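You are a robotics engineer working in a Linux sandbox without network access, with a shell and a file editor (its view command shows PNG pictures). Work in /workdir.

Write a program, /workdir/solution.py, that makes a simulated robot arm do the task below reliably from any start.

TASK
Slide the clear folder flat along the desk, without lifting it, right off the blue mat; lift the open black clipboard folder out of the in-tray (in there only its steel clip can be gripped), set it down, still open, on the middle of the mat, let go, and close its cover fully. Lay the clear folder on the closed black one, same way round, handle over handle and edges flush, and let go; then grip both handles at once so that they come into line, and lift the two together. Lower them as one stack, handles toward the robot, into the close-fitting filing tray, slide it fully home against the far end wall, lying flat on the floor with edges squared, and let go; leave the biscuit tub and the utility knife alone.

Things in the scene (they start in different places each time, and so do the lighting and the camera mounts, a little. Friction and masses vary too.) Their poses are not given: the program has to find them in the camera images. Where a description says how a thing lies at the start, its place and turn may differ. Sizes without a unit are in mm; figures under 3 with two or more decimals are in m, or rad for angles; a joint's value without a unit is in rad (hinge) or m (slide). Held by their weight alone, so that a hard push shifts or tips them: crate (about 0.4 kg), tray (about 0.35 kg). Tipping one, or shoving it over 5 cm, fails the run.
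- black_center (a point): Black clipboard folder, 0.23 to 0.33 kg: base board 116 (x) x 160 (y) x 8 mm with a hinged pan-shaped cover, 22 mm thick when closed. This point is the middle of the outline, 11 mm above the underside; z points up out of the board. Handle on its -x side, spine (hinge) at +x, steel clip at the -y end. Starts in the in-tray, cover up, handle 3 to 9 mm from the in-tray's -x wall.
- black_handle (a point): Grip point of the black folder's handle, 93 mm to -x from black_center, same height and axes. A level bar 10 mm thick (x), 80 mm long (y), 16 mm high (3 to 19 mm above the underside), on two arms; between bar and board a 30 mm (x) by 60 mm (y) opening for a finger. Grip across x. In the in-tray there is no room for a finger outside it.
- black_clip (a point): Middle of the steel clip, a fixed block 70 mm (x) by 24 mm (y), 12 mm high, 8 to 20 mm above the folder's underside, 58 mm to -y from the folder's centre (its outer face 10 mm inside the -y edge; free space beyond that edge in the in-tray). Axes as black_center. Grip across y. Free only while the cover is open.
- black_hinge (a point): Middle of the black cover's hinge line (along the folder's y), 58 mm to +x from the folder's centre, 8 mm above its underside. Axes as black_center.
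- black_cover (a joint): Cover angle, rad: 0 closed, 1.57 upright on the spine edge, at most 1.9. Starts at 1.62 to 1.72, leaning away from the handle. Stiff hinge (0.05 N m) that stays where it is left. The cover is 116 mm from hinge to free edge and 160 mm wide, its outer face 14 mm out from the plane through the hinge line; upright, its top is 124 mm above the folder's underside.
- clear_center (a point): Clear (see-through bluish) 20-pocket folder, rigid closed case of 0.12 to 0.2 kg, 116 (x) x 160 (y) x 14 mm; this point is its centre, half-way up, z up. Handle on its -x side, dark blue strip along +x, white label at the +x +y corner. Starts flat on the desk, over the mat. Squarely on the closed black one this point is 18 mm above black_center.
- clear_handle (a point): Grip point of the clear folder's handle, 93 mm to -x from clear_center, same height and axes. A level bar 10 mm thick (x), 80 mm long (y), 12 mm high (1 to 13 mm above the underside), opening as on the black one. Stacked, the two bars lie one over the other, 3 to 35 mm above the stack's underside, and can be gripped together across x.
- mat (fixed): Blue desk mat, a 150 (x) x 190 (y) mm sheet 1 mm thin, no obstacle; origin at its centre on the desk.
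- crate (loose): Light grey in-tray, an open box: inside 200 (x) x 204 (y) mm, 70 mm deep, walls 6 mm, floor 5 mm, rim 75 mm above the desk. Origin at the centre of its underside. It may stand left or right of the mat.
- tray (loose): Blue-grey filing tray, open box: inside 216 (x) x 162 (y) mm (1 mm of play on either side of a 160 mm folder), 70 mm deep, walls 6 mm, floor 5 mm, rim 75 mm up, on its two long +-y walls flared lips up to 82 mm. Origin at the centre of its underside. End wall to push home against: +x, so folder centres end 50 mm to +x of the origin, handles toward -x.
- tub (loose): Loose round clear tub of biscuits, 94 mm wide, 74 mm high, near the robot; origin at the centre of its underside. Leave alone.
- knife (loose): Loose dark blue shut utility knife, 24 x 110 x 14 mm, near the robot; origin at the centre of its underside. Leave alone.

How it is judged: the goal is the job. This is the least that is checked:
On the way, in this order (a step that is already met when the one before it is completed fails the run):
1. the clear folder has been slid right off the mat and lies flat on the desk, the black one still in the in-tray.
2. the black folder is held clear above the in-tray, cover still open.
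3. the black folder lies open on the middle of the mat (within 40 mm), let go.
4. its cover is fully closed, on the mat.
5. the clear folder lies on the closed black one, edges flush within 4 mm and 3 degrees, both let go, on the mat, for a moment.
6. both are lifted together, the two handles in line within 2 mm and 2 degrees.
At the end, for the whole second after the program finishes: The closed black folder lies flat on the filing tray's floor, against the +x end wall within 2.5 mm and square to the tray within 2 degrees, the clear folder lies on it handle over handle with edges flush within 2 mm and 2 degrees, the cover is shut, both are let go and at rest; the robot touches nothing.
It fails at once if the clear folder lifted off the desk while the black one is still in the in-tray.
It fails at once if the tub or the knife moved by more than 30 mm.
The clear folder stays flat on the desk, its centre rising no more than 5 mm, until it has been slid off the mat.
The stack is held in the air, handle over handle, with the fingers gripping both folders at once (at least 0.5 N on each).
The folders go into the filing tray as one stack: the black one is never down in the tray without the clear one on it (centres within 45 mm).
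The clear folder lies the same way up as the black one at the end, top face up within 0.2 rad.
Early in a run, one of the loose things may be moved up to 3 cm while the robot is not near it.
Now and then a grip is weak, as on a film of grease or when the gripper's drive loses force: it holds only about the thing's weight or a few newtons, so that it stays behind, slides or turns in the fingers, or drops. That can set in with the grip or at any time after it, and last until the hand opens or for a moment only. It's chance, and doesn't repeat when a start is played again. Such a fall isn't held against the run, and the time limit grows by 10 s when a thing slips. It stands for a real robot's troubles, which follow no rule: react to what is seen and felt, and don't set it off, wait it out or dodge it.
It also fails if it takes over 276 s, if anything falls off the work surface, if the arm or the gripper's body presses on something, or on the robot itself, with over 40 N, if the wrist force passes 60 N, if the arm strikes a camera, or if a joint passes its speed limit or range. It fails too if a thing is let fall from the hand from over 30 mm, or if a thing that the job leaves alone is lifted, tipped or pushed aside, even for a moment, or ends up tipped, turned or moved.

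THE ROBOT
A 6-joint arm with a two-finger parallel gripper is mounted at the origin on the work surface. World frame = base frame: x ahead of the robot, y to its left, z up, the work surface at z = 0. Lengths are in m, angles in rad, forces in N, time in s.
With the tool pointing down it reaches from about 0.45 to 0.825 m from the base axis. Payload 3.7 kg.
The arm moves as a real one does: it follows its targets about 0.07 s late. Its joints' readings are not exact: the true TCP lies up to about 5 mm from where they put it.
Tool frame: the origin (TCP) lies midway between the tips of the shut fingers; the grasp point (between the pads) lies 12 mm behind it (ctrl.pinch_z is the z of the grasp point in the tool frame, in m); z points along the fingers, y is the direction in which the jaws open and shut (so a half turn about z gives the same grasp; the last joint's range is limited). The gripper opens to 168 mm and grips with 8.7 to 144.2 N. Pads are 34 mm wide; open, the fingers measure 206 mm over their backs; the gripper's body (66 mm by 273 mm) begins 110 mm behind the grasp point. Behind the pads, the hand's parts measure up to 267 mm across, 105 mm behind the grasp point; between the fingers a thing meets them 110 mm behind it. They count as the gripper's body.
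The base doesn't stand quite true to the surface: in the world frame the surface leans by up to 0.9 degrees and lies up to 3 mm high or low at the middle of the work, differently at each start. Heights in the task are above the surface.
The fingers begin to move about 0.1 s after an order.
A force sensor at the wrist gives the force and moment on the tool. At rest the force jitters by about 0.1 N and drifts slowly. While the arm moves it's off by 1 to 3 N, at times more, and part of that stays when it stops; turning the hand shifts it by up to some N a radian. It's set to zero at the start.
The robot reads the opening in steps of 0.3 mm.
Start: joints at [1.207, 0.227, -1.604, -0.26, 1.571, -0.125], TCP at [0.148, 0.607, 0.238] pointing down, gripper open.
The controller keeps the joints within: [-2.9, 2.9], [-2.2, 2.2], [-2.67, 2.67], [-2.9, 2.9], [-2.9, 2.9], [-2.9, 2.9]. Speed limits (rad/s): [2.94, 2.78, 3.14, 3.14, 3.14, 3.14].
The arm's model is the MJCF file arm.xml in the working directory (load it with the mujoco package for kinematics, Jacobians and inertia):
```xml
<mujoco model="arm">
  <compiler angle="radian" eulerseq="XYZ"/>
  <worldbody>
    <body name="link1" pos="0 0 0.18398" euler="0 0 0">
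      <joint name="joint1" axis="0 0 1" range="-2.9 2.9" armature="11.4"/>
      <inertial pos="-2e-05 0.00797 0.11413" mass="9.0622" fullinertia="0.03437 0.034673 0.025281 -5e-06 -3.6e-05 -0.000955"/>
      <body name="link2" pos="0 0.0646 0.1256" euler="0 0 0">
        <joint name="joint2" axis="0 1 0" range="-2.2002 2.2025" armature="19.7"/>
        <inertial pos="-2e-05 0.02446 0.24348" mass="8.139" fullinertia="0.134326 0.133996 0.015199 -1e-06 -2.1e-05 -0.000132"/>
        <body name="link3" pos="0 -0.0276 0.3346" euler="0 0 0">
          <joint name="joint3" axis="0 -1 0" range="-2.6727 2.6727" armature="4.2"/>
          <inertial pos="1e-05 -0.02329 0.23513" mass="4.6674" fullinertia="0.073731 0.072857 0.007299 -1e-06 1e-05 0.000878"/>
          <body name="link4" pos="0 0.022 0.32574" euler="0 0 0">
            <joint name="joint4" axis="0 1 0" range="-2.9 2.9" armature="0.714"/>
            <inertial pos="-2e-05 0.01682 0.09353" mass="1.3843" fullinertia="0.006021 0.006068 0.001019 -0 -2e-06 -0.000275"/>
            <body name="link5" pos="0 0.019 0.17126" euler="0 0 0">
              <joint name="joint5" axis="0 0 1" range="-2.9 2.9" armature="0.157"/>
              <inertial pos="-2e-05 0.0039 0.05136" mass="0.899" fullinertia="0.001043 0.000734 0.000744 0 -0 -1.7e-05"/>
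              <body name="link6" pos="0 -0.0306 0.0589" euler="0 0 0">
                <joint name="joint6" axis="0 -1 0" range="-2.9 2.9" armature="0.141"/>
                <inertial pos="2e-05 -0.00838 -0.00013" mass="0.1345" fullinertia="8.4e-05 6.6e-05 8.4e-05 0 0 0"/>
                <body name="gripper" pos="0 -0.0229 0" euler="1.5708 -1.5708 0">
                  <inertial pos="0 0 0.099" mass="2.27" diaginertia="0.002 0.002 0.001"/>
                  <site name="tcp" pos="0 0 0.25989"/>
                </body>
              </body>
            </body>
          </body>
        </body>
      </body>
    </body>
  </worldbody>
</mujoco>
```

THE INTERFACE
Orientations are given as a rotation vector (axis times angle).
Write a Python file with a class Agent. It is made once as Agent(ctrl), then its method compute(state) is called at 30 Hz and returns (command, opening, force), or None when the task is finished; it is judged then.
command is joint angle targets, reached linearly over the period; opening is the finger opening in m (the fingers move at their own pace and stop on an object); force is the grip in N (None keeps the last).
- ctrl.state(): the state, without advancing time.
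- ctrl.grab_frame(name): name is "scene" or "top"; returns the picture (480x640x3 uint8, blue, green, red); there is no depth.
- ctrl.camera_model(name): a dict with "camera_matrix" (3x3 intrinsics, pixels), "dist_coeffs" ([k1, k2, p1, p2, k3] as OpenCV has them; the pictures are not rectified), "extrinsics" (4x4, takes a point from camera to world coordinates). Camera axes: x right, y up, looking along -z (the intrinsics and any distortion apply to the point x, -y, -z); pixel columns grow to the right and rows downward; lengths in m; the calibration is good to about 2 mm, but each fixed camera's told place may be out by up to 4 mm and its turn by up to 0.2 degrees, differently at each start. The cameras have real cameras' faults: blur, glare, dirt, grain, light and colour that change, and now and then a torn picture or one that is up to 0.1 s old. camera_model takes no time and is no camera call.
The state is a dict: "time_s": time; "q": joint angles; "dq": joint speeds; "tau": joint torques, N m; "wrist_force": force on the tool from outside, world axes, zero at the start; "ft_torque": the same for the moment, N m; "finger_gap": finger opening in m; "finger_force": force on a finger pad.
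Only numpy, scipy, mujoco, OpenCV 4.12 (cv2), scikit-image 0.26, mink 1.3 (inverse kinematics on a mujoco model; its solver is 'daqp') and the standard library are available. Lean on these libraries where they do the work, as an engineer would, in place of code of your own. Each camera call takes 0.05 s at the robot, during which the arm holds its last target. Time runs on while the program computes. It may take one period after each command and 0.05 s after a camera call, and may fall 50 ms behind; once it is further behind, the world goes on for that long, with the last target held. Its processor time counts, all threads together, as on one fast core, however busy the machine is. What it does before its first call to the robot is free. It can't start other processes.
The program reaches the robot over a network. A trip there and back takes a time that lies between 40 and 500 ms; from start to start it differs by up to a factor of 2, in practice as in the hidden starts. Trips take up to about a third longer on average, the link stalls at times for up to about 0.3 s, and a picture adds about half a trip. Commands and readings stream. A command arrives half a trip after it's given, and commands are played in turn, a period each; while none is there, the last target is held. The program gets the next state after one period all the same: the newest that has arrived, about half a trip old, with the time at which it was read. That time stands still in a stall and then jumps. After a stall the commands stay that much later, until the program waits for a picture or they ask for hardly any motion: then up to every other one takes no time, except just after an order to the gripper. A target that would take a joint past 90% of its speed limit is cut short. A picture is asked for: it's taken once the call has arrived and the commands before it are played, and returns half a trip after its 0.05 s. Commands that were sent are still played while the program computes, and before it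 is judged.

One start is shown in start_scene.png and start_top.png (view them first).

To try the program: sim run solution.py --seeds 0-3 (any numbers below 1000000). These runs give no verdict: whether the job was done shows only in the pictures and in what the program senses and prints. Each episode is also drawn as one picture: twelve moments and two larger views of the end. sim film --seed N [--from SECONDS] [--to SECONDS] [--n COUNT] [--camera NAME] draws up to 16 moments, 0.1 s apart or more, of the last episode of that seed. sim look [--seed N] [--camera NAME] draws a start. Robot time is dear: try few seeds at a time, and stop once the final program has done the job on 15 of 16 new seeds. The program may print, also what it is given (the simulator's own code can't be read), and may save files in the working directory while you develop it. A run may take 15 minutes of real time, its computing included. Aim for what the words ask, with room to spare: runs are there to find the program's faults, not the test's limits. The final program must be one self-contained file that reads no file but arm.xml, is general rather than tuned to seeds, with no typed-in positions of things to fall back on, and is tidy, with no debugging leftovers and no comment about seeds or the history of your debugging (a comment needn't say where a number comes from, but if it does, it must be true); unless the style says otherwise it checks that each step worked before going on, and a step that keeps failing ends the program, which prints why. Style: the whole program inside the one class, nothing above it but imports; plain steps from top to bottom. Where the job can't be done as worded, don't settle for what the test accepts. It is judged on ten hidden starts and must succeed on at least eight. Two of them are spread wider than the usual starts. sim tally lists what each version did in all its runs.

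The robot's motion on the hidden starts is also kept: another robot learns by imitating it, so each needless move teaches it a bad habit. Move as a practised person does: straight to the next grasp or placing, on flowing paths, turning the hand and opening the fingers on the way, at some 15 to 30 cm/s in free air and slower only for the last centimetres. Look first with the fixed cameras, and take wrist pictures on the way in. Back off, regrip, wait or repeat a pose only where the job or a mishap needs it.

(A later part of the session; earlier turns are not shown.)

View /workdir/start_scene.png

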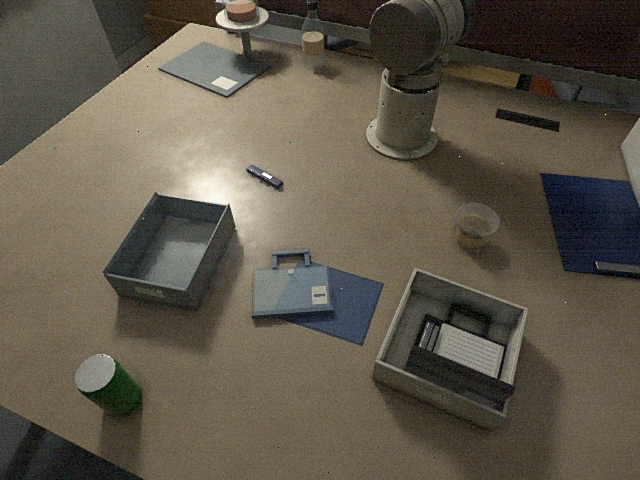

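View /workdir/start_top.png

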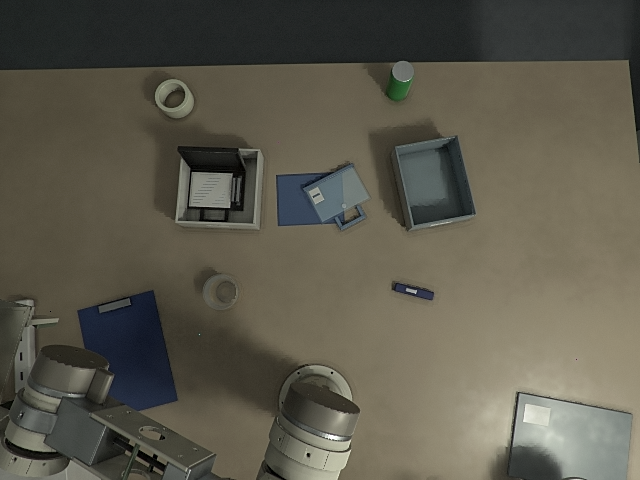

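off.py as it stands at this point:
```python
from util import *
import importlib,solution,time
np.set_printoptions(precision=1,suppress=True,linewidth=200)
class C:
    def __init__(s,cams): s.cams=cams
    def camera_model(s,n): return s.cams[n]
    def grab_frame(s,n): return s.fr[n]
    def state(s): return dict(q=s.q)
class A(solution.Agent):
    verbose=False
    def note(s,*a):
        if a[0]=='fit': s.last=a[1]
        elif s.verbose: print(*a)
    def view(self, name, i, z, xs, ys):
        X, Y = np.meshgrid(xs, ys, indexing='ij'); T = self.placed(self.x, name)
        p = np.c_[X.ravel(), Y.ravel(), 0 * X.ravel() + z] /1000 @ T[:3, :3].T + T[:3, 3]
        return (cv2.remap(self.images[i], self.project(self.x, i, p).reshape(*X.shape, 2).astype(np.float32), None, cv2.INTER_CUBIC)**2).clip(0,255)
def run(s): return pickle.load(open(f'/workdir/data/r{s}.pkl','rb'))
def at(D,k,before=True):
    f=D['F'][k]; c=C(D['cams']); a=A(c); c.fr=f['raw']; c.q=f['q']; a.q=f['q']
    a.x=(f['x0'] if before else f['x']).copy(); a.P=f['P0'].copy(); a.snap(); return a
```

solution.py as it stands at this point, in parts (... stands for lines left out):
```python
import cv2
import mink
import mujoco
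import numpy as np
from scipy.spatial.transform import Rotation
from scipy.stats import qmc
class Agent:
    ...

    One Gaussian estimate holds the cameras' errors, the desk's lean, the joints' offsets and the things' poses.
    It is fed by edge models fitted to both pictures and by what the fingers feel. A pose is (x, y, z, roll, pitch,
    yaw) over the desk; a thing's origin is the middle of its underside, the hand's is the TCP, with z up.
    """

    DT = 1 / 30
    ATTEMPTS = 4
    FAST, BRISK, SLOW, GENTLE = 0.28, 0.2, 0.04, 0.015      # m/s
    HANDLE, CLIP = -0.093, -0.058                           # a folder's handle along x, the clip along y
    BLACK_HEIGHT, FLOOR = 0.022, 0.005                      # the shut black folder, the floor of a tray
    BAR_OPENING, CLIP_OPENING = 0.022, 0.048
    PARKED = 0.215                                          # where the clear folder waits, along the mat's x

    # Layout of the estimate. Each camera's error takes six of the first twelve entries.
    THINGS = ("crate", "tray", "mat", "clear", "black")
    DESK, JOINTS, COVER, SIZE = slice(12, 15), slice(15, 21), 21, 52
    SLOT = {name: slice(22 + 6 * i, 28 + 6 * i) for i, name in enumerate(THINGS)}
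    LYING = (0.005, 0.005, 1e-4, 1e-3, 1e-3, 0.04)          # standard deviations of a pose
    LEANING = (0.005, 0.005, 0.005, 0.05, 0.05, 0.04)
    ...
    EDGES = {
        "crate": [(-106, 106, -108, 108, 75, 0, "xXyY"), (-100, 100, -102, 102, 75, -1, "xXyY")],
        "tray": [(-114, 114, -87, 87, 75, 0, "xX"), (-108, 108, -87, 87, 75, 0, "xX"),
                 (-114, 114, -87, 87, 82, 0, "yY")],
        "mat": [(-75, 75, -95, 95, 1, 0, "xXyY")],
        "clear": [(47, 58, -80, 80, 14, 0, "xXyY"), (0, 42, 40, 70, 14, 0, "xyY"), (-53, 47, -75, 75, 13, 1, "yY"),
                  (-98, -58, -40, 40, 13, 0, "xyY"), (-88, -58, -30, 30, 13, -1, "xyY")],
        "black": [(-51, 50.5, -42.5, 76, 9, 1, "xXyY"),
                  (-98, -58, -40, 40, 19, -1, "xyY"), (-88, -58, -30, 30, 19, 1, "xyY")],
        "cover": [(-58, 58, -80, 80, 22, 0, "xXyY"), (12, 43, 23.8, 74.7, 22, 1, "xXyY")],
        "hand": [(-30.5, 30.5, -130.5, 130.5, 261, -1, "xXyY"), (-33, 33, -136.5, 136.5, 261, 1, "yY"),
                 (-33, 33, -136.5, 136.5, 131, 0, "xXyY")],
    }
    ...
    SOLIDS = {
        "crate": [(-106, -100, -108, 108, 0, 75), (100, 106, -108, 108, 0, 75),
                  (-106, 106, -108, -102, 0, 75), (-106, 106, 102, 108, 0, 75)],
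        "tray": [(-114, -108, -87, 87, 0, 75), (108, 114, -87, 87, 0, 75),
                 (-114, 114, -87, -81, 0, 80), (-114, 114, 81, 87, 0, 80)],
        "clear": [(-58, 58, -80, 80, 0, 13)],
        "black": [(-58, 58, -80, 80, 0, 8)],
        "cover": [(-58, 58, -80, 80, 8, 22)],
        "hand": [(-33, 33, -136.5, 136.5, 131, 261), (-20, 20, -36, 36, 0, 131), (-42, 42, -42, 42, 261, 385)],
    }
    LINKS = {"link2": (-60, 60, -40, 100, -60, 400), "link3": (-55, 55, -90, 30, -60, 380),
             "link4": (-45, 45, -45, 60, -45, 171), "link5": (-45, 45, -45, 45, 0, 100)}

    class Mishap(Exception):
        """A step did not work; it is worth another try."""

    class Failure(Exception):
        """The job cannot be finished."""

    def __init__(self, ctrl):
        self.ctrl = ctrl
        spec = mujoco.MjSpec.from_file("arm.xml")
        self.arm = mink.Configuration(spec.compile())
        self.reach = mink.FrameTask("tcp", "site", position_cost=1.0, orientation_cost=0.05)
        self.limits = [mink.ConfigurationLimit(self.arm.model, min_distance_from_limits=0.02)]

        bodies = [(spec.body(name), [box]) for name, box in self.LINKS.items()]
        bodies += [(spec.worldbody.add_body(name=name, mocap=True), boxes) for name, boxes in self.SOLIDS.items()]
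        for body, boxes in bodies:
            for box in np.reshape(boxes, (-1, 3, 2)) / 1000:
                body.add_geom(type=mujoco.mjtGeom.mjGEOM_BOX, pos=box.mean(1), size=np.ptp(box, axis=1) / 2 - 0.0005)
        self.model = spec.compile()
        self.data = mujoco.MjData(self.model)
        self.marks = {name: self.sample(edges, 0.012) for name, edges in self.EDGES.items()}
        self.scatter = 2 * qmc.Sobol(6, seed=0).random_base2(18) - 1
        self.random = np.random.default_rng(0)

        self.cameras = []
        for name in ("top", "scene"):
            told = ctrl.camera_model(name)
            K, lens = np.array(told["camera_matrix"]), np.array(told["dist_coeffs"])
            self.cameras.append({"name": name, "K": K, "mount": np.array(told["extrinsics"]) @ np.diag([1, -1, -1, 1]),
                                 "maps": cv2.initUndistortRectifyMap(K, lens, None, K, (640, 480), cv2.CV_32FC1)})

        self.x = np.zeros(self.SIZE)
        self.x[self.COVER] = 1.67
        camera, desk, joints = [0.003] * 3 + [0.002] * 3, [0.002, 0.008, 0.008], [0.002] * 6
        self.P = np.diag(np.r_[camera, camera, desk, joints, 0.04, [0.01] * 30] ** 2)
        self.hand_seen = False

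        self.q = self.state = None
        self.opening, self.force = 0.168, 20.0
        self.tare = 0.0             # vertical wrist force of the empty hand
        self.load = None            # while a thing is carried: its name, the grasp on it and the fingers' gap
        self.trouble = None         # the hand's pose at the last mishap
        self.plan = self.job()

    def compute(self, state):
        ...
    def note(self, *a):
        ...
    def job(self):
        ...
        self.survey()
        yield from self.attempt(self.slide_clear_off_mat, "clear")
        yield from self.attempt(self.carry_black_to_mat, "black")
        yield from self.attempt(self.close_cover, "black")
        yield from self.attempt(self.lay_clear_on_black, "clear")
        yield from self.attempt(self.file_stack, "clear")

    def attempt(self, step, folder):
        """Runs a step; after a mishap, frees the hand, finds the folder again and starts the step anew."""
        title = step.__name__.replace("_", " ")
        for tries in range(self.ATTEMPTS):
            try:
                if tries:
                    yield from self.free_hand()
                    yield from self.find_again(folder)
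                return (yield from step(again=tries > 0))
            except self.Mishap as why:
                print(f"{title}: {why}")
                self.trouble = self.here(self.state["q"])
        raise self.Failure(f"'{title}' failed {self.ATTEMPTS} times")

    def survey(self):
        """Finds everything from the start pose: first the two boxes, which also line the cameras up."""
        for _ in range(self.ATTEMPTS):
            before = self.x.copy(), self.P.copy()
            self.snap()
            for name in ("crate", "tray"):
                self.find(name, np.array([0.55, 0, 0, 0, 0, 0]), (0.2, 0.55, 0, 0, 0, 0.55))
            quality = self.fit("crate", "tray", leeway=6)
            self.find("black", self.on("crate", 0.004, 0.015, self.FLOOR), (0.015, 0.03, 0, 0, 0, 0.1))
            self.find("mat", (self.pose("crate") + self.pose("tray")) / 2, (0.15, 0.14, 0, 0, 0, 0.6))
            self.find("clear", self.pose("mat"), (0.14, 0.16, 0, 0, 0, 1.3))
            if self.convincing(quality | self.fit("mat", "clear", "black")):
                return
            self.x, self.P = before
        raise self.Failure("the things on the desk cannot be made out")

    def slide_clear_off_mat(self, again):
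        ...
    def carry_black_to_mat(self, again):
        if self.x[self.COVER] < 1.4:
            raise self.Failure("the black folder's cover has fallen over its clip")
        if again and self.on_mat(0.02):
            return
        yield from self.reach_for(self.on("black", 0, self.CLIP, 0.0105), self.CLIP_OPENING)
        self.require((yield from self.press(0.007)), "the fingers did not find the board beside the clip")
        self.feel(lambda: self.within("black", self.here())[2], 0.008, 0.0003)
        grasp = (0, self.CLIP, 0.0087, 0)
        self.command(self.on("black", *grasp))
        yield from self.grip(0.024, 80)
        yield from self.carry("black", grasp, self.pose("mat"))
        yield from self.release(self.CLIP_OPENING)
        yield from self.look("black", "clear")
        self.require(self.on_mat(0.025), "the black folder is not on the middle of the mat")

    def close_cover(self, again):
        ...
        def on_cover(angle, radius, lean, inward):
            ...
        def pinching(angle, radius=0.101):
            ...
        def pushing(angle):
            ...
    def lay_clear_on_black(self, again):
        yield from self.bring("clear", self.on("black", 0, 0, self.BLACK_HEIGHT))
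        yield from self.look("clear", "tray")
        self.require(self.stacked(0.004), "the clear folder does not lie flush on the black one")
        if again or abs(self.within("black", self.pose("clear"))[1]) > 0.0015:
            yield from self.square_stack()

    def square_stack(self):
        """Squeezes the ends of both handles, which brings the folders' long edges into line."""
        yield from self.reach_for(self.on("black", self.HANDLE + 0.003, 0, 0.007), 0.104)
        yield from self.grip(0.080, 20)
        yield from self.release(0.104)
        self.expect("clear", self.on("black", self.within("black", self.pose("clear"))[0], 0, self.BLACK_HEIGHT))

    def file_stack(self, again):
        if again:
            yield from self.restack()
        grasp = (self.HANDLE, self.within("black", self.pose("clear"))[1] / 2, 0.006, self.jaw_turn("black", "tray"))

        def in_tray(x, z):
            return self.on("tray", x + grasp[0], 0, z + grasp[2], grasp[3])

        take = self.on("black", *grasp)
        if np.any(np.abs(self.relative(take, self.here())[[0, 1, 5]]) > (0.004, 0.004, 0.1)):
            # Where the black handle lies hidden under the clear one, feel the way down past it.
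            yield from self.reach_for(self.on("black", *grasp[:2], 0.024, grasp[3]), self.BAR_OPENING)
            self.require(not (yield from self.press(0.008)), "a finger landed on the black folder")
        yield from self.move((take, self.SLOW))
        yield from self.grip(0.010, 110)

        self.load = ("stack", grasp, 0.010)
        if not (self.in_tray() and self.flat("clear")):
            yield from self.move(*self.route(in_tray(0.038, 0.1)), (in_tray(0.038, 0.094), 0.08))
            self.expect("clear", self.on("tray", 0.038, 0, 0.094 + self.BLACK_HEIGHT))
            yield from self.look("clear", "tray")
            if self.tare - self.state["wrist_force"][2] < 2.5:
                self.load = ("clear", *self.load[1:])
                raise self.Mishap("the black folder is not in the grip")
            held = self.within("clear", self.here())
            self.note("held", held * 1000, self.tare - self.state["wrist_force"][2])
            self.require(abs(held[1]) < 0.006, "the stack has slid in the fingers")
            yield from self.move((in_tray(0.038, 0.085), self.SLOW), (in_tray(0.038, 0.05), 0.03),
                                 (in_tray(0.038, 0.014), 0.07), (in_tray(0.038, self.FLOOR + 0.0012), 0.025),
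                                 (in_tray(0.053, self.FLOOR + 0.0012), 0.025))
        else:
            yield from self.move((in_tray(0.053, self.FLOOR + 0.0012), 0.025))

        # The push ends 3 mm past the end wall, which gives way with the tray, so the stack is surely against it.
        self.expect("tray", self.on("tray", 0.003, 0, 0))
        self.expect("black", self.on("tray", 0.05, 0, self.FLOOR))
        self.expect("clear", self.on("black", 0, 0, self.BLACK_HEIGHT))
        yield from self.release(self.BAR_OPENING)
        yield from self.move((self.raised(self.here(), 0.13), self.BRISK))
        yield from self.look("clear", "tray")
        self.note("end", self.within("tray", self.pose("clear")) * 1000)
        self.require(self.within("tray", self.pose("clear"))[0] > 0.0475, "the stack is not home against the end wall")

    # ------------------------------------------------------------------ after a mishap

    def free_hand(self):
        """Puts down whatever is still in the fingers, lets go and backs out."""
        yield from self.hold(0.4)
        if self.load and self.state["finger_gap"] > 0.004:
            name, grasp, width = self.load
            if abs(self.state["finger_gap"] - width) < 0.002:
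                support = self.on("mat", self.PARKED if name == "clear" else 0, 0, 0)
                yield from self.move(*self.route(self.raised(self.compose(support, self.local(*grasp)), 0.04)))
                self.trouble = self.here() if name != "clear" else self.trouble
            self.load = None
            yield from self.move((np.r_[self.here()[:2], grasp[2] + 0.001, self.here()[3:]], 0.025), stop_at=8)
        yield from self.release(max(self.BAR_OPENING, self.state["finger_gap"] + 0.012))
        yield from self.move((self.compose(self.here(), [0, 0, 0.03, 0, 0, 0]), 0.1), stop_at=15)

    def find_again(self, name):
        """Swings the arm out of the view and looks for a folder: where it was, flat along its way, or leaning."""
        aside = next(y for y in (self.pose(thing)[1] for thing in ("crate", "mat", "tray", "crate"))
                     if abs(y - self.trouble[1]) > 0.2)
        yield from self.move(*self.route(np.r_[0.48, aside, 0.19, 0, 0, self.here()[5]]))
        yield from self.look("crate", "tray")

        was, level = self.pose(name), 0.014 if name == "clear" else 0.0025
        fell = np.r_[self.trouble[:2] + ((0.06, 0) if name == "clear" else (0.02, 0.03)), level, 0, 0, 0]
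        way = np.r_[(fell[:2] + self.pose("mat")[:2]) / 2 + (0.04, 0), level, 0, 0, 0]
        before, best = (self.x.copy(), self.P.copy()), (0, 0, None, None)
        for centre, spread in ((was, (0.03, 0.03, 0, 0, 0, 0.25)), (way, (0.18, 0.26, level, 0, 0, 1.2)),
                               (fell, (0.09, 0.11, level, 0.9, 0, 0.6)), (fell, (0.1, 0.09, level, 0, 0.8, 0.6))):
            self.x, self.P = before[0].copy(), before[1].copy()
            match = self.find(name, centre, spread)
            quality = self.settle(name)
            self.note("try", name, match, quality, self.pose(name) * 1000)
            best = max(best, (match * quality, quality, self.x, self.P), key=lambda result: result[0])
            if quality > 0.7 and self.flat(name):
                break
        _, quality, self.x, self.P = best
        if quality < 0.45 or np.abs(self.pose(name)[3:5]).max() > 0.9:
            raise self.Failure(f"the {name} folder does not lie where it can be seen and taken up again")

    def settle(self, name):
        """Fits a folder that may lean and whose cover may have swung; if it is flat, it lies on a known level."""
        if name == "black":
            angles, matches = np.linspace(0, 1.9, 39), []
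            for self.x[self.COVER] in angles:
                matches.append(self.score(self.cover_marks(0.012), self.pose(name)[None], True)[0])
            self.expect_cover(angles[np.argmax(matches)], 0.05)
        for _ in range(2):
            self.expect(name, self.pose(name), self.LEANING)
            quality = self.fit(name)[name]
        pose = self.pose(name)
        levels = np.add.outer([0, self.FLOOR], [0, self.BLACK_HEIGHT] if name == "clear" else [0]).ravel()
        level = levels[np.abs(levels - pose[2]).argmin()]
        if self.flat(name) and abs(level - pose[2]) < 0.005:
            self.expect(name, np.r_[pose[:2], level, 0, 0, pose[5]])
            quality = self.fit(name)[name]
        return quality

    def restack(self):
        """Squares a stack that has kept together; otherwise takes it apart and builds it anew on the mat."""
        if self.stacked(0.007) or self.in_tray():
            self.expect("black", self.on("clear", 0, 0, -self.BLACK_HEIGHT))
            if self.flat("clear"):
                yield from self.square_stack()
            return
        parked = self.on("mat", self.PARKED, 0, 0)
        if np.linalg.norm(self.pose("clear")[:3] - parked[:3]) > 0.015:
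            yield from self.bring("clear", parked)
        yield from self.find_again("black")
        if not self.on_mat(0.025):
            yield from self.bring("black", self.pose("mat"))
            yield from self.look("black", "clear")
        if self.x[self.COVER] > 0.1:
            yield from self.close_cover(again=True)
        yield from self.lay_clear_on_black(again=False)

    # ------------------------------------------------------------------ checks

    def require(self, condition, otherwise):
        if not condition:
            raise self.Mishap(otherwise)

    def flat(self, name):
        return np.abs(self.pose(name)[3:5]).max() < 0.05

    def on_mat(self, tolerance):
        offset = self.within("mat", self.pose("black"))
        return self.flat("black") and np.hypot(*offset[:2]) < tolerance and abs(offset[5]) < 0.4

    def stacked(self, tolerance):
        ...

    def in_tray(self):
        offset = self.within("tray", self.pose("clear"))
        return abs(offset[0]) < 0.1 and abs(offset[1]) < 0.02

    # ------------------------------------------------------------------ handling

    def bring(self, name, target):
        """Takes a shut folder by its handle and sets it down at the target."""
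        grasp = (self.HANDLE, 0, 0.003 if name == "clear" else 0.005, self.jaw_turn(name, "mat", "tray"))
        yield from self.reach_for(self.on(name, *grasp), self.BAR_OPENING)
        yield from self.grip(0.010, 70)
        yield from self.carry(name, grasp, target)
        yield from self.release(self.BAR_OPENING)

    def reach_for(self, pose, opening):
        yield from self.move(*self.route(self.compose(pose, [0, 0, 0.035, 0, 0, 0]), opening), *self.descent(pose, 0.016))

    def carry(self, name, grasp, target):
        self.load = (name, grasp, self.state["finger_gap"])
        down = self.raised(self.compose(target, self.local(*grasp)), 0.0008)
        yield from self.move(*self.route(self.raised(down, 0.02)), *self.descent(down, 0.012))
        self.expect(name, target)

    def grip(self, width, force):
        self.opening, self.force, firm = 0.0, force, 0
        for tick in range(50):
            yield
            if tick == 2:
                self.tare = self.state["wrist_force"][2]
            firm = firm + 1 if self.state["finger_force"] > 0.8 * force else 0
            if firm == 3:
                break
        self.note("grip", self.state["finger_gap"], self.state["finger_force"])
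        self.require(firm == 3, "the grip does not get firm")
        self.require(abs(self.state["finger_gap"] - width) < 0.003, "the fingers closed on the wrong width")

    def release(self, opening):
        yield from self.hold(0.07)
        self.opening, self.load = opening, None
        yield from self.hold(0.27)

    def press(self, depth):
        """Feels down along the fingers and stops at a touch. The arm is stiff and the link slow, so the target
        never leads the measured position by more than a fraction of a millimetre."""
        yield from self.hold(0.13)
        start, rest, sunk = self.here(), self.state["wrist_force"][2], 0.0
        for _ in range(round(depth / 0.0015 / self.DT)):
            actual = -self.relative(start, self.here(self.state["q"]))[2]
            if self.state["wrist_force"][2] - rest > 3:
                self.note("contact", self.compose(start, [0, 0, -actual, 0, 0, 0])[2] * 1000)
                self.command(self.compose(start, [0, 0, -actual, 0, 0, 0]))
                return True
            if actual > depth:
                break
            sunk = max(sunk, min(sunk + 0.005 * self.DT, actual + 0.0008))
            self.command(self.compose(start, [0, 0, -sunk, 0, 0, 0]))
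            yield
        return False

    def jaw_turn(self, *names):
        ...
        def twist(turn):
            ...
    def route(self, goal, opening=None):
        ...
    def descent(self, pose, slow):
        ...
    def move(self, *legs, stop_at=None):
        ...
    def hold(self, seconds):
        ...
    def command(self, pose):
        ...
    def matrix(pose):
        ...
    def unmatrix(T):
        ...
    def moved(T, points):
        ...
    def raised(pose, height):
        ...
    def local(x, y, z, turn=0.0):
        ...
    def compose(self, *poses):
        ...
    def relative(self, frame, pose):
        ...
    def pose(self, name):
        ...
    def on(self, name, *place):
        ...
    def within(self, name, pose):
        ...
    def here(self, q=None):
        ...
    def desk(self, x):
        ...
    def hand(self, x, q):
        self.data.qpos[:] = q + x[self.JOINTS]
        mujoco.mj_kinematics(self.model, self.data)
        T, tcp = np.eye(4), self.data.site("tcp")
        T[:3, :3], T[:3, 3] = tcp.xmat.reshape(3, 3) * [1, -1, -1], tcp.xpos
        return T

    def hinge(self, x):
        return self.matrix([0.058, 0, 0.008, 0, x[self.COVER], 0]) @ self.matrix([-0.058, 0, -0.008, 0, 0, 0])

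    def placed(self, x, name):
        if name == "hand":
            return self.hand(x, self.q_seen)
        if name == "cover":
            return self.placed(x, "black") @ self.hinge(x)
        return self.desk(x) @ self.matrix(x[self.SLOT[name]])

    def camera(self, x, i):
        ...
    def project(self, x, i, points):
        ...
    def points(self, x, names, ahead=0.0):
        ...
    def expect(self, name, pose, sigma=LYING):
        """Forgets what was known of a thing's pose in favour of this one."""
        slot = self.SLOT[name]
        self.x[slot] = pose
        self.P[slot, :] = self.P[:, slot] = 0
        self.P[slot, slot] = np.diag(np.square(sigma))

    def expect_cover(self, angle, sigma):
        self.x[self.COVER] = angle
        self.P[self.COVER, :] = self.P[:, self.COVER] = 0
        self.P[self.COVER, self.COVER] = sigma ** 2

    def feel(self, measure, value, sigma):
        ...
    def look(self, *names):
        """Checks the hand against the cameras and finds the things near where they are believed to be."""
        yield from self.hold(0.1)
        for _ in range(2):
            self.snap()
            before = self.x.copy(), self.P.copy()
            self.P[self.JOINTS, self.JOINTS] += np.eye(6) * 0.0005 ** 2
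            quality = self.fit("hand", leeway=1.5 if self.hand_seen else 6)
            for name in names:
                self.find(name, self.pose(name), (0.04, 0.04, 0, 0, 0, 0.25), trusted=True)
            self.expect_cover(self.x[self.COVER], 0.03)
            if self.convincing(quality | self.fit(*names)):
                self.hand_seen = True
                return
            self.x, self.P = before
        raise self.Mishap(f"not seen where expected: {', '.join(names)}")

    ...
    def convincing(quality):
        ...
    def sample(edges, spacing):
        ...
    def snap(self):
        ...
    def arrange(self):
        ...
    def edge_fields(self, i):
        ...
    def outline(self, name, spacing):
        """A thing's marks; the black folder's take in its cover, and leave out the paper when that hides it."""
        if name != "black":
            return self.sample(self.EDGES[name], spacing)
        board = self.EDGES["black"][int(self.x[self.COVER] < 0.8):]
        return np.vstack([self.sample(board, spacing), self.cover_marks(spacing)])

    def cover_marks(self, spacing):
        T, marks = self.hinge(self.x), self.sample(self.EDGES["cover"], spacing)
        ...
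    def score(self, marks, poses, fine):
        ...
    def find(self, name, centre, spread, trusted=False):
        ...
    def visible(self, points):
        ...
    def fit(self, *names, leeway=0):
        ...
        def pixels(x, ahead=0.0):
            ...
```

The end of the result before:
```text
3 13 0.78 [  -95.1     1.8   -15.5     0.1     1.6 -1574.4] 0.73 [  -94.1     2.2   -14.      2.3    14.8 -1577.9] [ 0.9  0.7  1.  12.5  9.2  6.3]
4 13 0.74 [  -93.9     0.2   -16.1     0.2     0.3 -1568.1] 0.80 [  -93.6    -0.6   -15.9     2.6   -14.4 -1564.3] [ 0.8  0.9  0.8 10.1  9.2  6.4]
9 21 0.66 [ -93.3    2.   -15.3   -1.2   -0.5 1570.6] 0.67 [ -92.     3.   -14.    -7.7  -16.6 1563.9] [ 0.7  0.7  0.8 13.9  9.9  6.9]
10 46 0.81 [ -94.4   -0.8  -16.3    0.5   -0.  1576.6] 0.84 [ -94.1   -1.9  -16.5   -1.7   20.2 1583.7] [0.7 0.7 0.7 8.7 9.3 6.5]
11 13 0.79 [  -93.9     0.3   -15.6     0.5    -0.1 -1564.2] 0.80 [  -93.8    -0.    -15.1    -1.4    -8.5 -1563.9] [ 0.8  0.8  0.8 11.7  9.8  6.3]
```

```bash
cd /workdir && cp solution.py v9.py && cat > ed1.py <<'E'
s=open('solution.py').read()
def rep(a,b):
    global s
    assert s.count(a)==1,(s.count(a),a)
    s=s.replace(a,b)
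def between(a,b,new):
    global s
    i=s.index(a); j=s.index(b,i); s=s[:i]+new+s[j:]

rep("ATTEMPTS = 4","ATTEMPTS = 5")
rep('''    PARKED = 0.215 ''','''    LOOSE = 20                                              # N: holds one folder, yet lets it give when it lands
    PARKED = 0.215 ''')
rep('''    class Failure(Exception):''','''    class FalseStart(Mishap):
        """The grip gave way while the thing had hardly left its place."""

    class Failure(Exception):''')
rep('''        self.hand_seen = False

''','''        self.hand_seen = False
        self.q_seen = self.images = self.fields = None      # the latest pictures and the joints when they were taken

''')
rep('''        self.trouble = None ''','''        self.gripped_at = None      # the hand's pose at the last grip
        self.slid = False           # whether the thing may have slid in the fingers since then
        self.trouble = None ''')
between("    def attempt(","    def survey(",'''    def attempt(self, step, folder):
        """Runs a step; after a mishap, frees the hand, finds the folder again and starts the step anew."""
        title, mishap, again = step.__name__.replace("_", " "), None, False
        for _ in range(self.ATTEMPTS):
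            try:
                if isinstance(mishap, self.FalseStart):
                    yield from self.put_back()
                    yield from self.look(folder)
                elif mishap:
                    again = True
                    yield from self.free_hand()
                    yield from self.find_again(folder)
                return (yield from step(again))
            except self.Mishap as why:
                print(f"{title}: {why}")
                mishap, self.trouble = why, self.here(self.state["q"])
        raise self.Failure(f"'{title}' failed {self.ATTEMPTS} times")

''')
rep('''        yield from self.carry("black", grasp, self.pose("mat"))
        yield from self.release(self.CLIP_OPENING)
''','''        yield from self.carry("black", grasp, self.pose("mat"))
''')
rep('''        if again or abs(self.within("black", self.pose("clear"))[1]) > 0.0015:
            yield from self.square_stack()
''','''        if again:                           # a fall may have nudged the black folder
            yield from self.square_stack()
''')
between("    def file_stack(","    def settle(",'''    def file_stack(self, again):
        if again or not self.stacked(0.004):
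            yield from self.restack()
        if abs(self.within("black", self.pose("clear"))[1]) > 0.0015:
            yield from self.square_stack()

        grasp = (self.HANDLE, self.within("black", self.pose("clear"))[1] / 2, 0.006, self.jaw_turn("black", "tray"))
        if not self.astride(self.on("black", *grasp)):
            # The black handle lies hidden under the clear one: feel the way down past it.
            yield from self.reach_for(self.on("black", *grasp[:2], 0.024, grasp[3]), self.BAR_OPENING)
            self.require(not (yield from self.press(0.008)), "a finger landed on the black folder")
        yield from self.move((self.on("black", *grasp), self.SLOW))
        yield from self.grip(0.010, 110)
        if not (self.in_tray() and self.flat("clear")):
            yield from self.lower_into_tray(grasp)

        # The push ends 3 mm past the end wall, which gives way with the tray, so the stack is surely against it.
        start = self.within("tray", self.here())
        yield from self.move((self.on("tray", 0.053 + self.HANDLE, *start[1:3], grasp[3]), 0.03))
        self.expect("tray", self.on("tray", 0.003, 0, 0))
        self.expect_load("stack", self.on("tray", 0.05, 0, self.FLOOR))
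        yield from self.release(self.BAR_OPENING)
        yield from self.move((self.raised(self.here(), 0.13), self.BRISK))
        yield from self.look("clear", "tray")
        self.note("end", self.within("tray", self.pose("clear")) * 1000)
        self.require(self.within("tray", self.pose("clear"))[0] > 0.0475, "the stack is not home against the end wall")

    def lower_into_tray(self, grasp):
        """Carries the stack over the tray, checks how it hangs and lowers it 12 mm short of the end wall."""
        def over_tray(height, aside=0.0):
            return self.on("tray", 0.038 + self.HANDLE, aside, height + grasp[2], grasp[3])

        self.load = ("stack", grasp, self.state["finger_gap"])
        yield from self.move(*self.route(over_tray(0.1)), (over_tray(0.097), 0.08))
        self.expect_load("stack", self.on("tray", 0.038, 0, 0.097))
        yield from self.look("clear", "tray")
        if self.tare - self.state["wrist_force"][2] < 2.4:
            self.load = ("clear", (*grasp[:2], grasp[2] - self.BLACK_HEIGHT, grasp[3]), self.load[2])
            raise self.Mishap("the black folder is not in the grip")
        aside, sag = self.within("clear", self.here())[1:3] - [0, grasp[2] - self.BLACK_HEIGHT]
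        self.note("held", aside * 1000, sag * 1000, self.pose("clear")[3:5] * 1000, self.tare - self.state["wrist_force"][2])
        self.require(abs(aside) < 0.012 and self.flat("clear", 0.1), "the stack hangs askew in the fingers")
        self.slid |= abs(aside) > 0.0035 or sag > 0.003
        heights = (0.085, self.SLOW), (0.05, 0.03), (0.014, 0.07), (self.FLOOR + 0.0012, 0.025)
        yield from self.move(*((over_tray(height, aside * self.slid), speed) for height, speed in heights), lands=True)

    # ------------------------------------------------------------------ after a mishap

    def put_back(self):
        width, self.load, self.force = self.load[2], None, self.LOOSE
        yield from self.move((self.gripped_at, 0.08, self.opening_for(width)))

    def free_hand(self):
        """Puts down whatever is still in the fingers, lets go and backs out."""
        yield from self.hold(0.4)
        if self.load and self.state["finger_gap"] > 0.004:
            name, grasp, _ = self.load
            self.slid = True
            yield from self.carry(name, grasp, self.on("mat", self.PARKED if name == "clear" else 0, 0, 0))
        else:
            yield from self.release(self.opening_for(self.state["finger_gap"]))
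        yield from self.move((self.compose(self.here(), [0, 0, 0.03, 0, 0, 0]), 0.1))

    def find_again(self, name):
        """Swings the arm out of the view and looks for a folder: where it was, flat along its way, or leaning."""
        aside = max(self.pose("crate")[1], self.pose("tray")[1], key=lambda y: abs(y - self.trouble[1]))
        yield from self.move(*self.route(np.r_[0.48, aside, 0.19, 0, 0, self.here()[5]]))
        yield from self.look()

        was, level = self.pose(name), 0.014 if name == "clear" else 0.0025
        fell = np.r_[self.trouble[:2] + ((0.08, 0) if name == "clear" else (0.02, 0.03)), level, 0, 0, 0]
        way = np.r_[(fell[:2] + self.pose("mat")[:2]) / 2 + (0.04, 0), level, 0, 0, 0]
        before, best = (self.x.copy(), self.P.copy()), (0, 0, None, None)
        for centre, spread in ((was, (0.03, 0.03, 0, 0, 0, 0.25)), (way, (0.18, 0.26, level, 0, 0, 1.2)),
                               (fell, (0.1, 0.11, level, 0.9, 0, 0.6)), (fell, (0.11, 0.1, level, 0, 0.8, 0.6))):
            self.x, self.P = before[0].copy(), before[1].copy()
            match = self.find(name, centre, spread)
            if self.flat(name):
                x, y, _, _, _, yaw = self.pose(name)
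                match = self.find(name, np.r_[x, y, level, 0, 0, yaw], (0.015, 0.015, level, 0.35, 0.35, 0.1))
            quality = self.settle(name)
            self.note("try", name, match, quality, self.pose(name) * 1000)
            best = max(best, (match * quality, quality, self.x, self.P), key=lambda result: result[0])
            if quality > 0.7:
                break
        _, quality, self.x, self.P = best
        if quality < 0.45 or not self.flat(name, 0.9):
            raise self.Failure(f"the {name} folder does not lie where it can be seen and taken up again")

''')
rep('''        yield from self.look()
''','''        yield from self.look("crate", "tray")
''')
between("    def settle(","    # ------------------------------------------------------------------ checks",'''    def settle(self, name):
        """Fits a folder that may lean and whose cover may have swung; if it is flat, it lies on a known level."""
        if name == "black":
            def match(angle):
                return self.score(self.cover_marks(0.012, angle), self.pose(name)[None], True)[0]

            self.expect_cover(max(np.linspace(0, 1.9, 39), key=match), 0.05)
        for _ in range(2):
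            self.expect(name, self.pose(name), self.LEANING)
            quality = self.fit(name)[name]
        pose = self.pose(name)
        level = self.FLOOR * any(np.abs(self.within(box, pose)[:2]).max() < 0.08 for box in ("crate", "tray"))
        level += self.BLACK_HEIGHT * (name == "clear" and pose[2] > 0.015)
        if self.flat(name) and abs(level - pose[2]) < 0.004:
            self.expect(name, np.r_[pose[:2], level, 0, 0, pose[5]])
            quality = self.fit(name)[name]
        return quality

    def restack(self):
        """Squares a stack that has kept together; otherwise takes it apart and builds it anew on the mat."""
        if self.stacked(0.007) or self.in_tray():
            self.expect("black", self.on("clear", 0, 0, -self.BLACK_HEIGHT))
            if not self.in_tray():
                yield from self.square_stack()
            return
        parked = self.on("mat", self.PARKED, 0, 0)
        if np.linalg.norm(self.pose("clear")[:3] - parked[:3]) > 0.015:
            yield from self.bring("clear", parked)
        yield from self.find_again("black")
        if not self.on_mat(0.025):
            yield from self.bring("black", self.pose("mat"))
            yield from self.look("black", "clear")
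        if self.x[self.COVER] > 0.1:
            yield from self.close_cover(again=True)
        yield from self.lay_clear_on_black(again=False)

''')
rep('''    def flat(self, name):
        return np.abs(self.pose(name)[3:5]).max() < 0.05
''','''    def flat(self, name, tolerance=0.05):
        return np.abs(self.pose(name)[3:5]).max() < tolerance
''')
rep('''        return abs(offset[0]) < 0.1 and abs(offset[1]) < 0.02
''','''        return abs(offset[0]) < 0.1 and abs(offset[1]) < 0.02 and offset[2] > 0.02

    def astride(self, pose):
        """Whether the fingers already stand on either side of what is gripped from this pose."""
        return np.all(np.abs(self.relative(pose, self.here())) < (0.004, 0.004, 0.025, 0.1, 0.1, 0.1))
''')
between("    def bring(","    def grip(",'''    def bring(self, name, target):
        """Takes a shut folder by its handle and sets it down at the target."""
        depth, turn = 0.003 if name == "clear" else 0.005, self.jaw_turn(name, "mat", "tray")
        if self.flat(name) and self.pose(name)[2] < 0.007:
            yield from self.reach_for(self.on(name, self.HANDLE, 0, depth, turn), self.BAR_OPENING)
        else:                               # what it rests on may lie right under the handle
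            yield from self.reach_for(self.on(name, self.HANDLE, 0, depth + 0.015, turn), self.BAR_OPENING)
            yield from self.press(0.015)
            depth = self.within(name, self.here())[2]
        yield from self.grip(0.010, 70)
        yield from self.carry(name, (self.HANDLE, 0, depth, turn), target)

    def reach_for(self, pose, opening):
        if self.astride(pose) and self.state["finger_gap"] > opening - 0.002:
            yield from self.move((pose, self.SLOW))
        else:
            above = self.compose(pose, [0, 0, 0.035, 0, 0, 0])
            yield from self.move(*self.route(above, opening), *self.descent(pose, 0.016))

    def carry(self, name, grasp, target):
        """Takes the gripped thing to the target, sets it down and lets go."""
        width = self.state["finger_gap"]
        self.load = (name, grasp, width)
        down = self.raised(self.compose(target, self.local(*grasp)), 0.0008)
        yield from self.move(*self.route(self.raised(down, 0.02)), *self.descent(down, 0.012), lands=True)
        self.expect_load(name, target)
        yield from self.release(self.opening_for(width))

    def opening_for(self, width):
        return self.BAR_OPENING if width < 0.016 else max(self.CLIP_OPENING, width + 0.012)

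''')
rep('''        self.opening, self.force, firm = 0.0, force, 0
''','''        self.opening, self.force, firm = 0.0, force, 0
        self.gripped_at, self.slid = self.here(), False
''')
rep("yield from self.hold(0.27)","yield from self.hold(0.13)")
between("    def move(","    def hold(",'''    def move(self, *legs, lands=False):
        """Flows through legs of (pose, speed[, opening to take up on that leg]), rounding the corners, and watches
        for knocks and slips. A load that lands may hang lower than it was gripped: a single folder is held loosely
        for the last centimetre, and after a slip that stretch is felt out."""
        poses = np.array([self.here()] + [leg[0] for leg in legs])
        poses[:, 5] = np.unwrap(poses[:, 5])
        steps = np.diff(poses, axis=0)
        spans = np.maximum(np.linalg.norm(steps[:, :3], axis=1) / [leg[1] for leg in legs],
                           np.linalg.norm(steps[:, 3:], axis=1) / 1.6)
        times, window = np.r_[0, np.cumsum(spans + 1e-6)], np.hanning(17)[1:-1] / 8
        ticks = np.arange(2 - len(window), np.ceil(times[-1] / self.DT) + len(window)) * self.DT
        path = np.stack([np.convolve(np.interp(ticks, times, column), window, "valid") for column in poses.T], 1)
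        landing = np.flatnonzero(path[:, 2] > path[-1, 2] + 0.012).max(initial=0) if lands else np.inf

        rest = np.array(self.state["wrist_force"])
        for i, pose in enumerate(path):
            for leg, begins in zip(legs, times):
                if len(leg) > 2 and (i - len(window) / 2) * self.DT >= begins:
                    self.opening = leg[2]
            if i > landing and self.slid:
                yield from self.press(path[i - 1, 2] - path[-1, 2])
                return
            if i > landing - 2 and self.load[0] != "stack":
                self.force = self.LOOSE
            self.command(pose)
            yield
            if np.linalg.norm(self.state["wrist_force"] - rest) > 35:
                yield from self.follow(path, np.arange(i, i - 9, -2))
                raise self.Mishap("the hand knocked against something")
            if self.load:
                change = abs(self.state["finger_gap"] - self.load[2])
                weak = self.state["finger_force"] < 0.75 * self.force
                self.slid |= weak or change > 0.0007 and self.force > self.LOOSE
                if change > 0.003:
                    yield from self.follow(path, i + np.cumsum(np.linspace(0.9, 0.1, 7)))
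                    raise self.Mishap("it slipped from the fingers")
                if weak and i < landing and np.linalg.norm((pose - self.gripped_at)[:3]) < 0.012:
                    yield from self.follow(path, i + np.cumsum([0.75, 0.5, 0.25]))
                    raise self.FalseStart("the grip is weak")

    def follow(self, path, ticks):
        for tick in ticks:
            self.command(np.array([np.interp(tick, range(len(path)), column) for column in path.T]))
            yield

''')
rep('''    def expect_cover(self''','''    def expect_load(self, name, pose):
        self.expect("black" if name == "stack" else name, pose)
        if name == "stack":
            self.expect("clear", self.on("black", 0, 0, self.BLACK_HEIGHT))

    def expect_cover(self''')
rep('''                self.find(name, self.pose(name), (0.04, 0.04, 0, 0, 0, 0.25), trusted=True)
''','''                hangs = name == "clear" and self.load is not None
                self.find(name, self.pose(name), (0.04, 0.04, 0.012 * hangs, 0, 0, 0.25), trusted=True)
                self.expect(name, self.pose(name), self.LEANING if hangs else self.LYING)
''')
rep('''    def hinge(self, x):
        return self.matrix([0.058, 0, 0.008, 0, x[self.COVER], 0])''','''    def hinge(self, angle):
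        return self.matrix([0.058, 0, 0.008, 0, angle, 0])''')
rep("@ self.hinge(x)","@ self.hinge(x[self.COVER])")
rep('''self.cover_marks(spacing)])

    def cover_marks(self, spacing):
        T, marks = self.hinge(self.x)''','''self.cover_marks(spacing, self.x[self.COVER])])

    def cover_marks(self, spacing, angle):
        T, marks = self.hinge(angle)''')
open('solution.py','w').write(s)
E
python ed1.py && cat > t9.py <<'E'
from off import *
import itertools
# replay the find_again searches on recorded pictures
for s in (9,10,12):
    D=run(s)
    for k,f in enumerate(D['F']):
        if f['names']!=('crate','tray') or k==0: continue
        name=D['F'][k+1]['names'][0]
        a=at(D,k,False); a.P=D['F'][k+1]['P0'].copy()
        prev=[l for l in D['L'] if l['time_s']<f['t'] and l['op']==0 and l['finger_gap']<.006]
        # pose of the hand at the last mishap
        tt=[l for l in prev if l['time_s']>prev[-1]['time_s']-.5][0]
        a.trouble=tt['m']; a.verbose=False
        a.move=lambda *l,**k: iter(()); a.look=lambda *l: iter(())
        N=[]; a.note=lambda *z: N.append(z) if z[0]=='try' else None
        t=time.process_time()
        try: list(a.find_again(name))
        except Exception as e: print('EXC',repr(e))
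        print(s,k,name,'trouble',a.trouble[:3]*1000,'->',a.pose(name)*1000,'cpu %.1f'%(time.process_time()-t))
        for z in N: print('     %.2f %.2f'%z[2:4],z[4])
# sagging stack
for s in (3,4,11):
    D=run(s); k=13
    for dz in (0,.004,.009):
        a=at(D,k); h=a.here(a.q_seen); p=a.pose('clear')+[0,0,dz,0,0,0]
        a.find('clear',p,(0.04,0.04,0.012,0,0,.25),trusted=True); a.expect('clear',a.pose('clear'),a.LEANING); q=a.fit('clear','tray')
        print(s,dz,'%.2f'%q['clear'],a.within('clear',h)*1000)
E
python t9.py
```

```text
9 7 black trouble [ 553.9 -133.9  111.6] -> [ 557.3 -106.8   -0.    -0.1   -0.2  243.4] cpu 0.6
     0.32 0.28 [ 521.9 -323.5   31.8  118.5  402.6   81. ]
     0.61 0.78 [ 557.3 -106.8   -0.    -0.1   -0.2  243.4]
10 11 clear trouble [604.6  19.   47.2] -> [764.    4.   -4.  -13.3  24.7 -85.1] cpu 0.1
     0.82 0.84 [764.    4.   -4.  -13.3  24.7 -85.1]
10 16 clear trouble [591.1  19.8  47.4] -> [748.6   5.9   0.   -0.   -0.  -90.9] cpu 0.1
     0.81 0.81 [748.6   5.9   0.   -0.   -0.  -90.9]
10 23 clear trouble [591.1  19.8  47.4] -> [ 548.6 -131.1   12.5  -31.7   79.7  -10.2] cpu 2.3
     0.38 0.37 [579.3  32.4  -2.9 -38.2 156.  -62.4]
     0.54 0.61 [ 548.6 -131.1   12.5  -31.7   79.7  -10.2]
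     0.35 0.39 [ 586.7   31.2    4.5 -172.6 -119.4  -90.8]
     0.39 0.50 [587.7  32.7  -3.3 -36.1 -81.3 -52.5]
10 35 black trouble [591.1  19.8  47.4] -> [ 540.7 -135.    -5.4   17.3  -88.4  -10.6] cpu 0.4
     0.36 0.36 [570.3  29.   17.   -3.9 237.5 -68.5]
     0.83 0.91 [ 540.7 -135.    -5.4   17.3  -88.4  -10.6]
12 11 clear trouble [470.   -4.6  45.7] -> [650.6  -6.2   9.7   9.7 223.8 -11.9] cpu 0.8
     0.12 0.13 [807.2 -38.9  18.7 -49.2 172.6 -30.8]
     0.87 0.81 [650.6  -6.2   9.7   9.7 223.8 -11.9]
3 0 0.90 [  -92.3     1.1   -12.1     8.7     1.2 -1572.8]
3 0.004 0.80 [  -94.5     2.4   -14.6     1.2    16.6 -1578.2]
3 0.009 0.89 [  -92.2     1.    -12.      9.3     0.  -1572.7]
4 0 0.82 [  -93.6    -0.6   -15.9     3.3   -14.9 -1563.7]
4 0.004 0.76 [  -93.7    -0.6   -16.1     2.6   -13.3 -1565.3]
4 0.009 0.82 [  -93.6    -0.7   -15.9     3.4   -15.2 -1563.5]
11 0 0.79 [  -93.8     0.    -15.1    -1.6    -8.1 -1564.1]
11 0.004 0.81 [  -93.8    -0.1   -15.2    -1.3    -8.9 -1563.9]
11 0.009 0.82 [  -93.5    -0.3   -15.1     1.2   -12.7 -1561.7]
```

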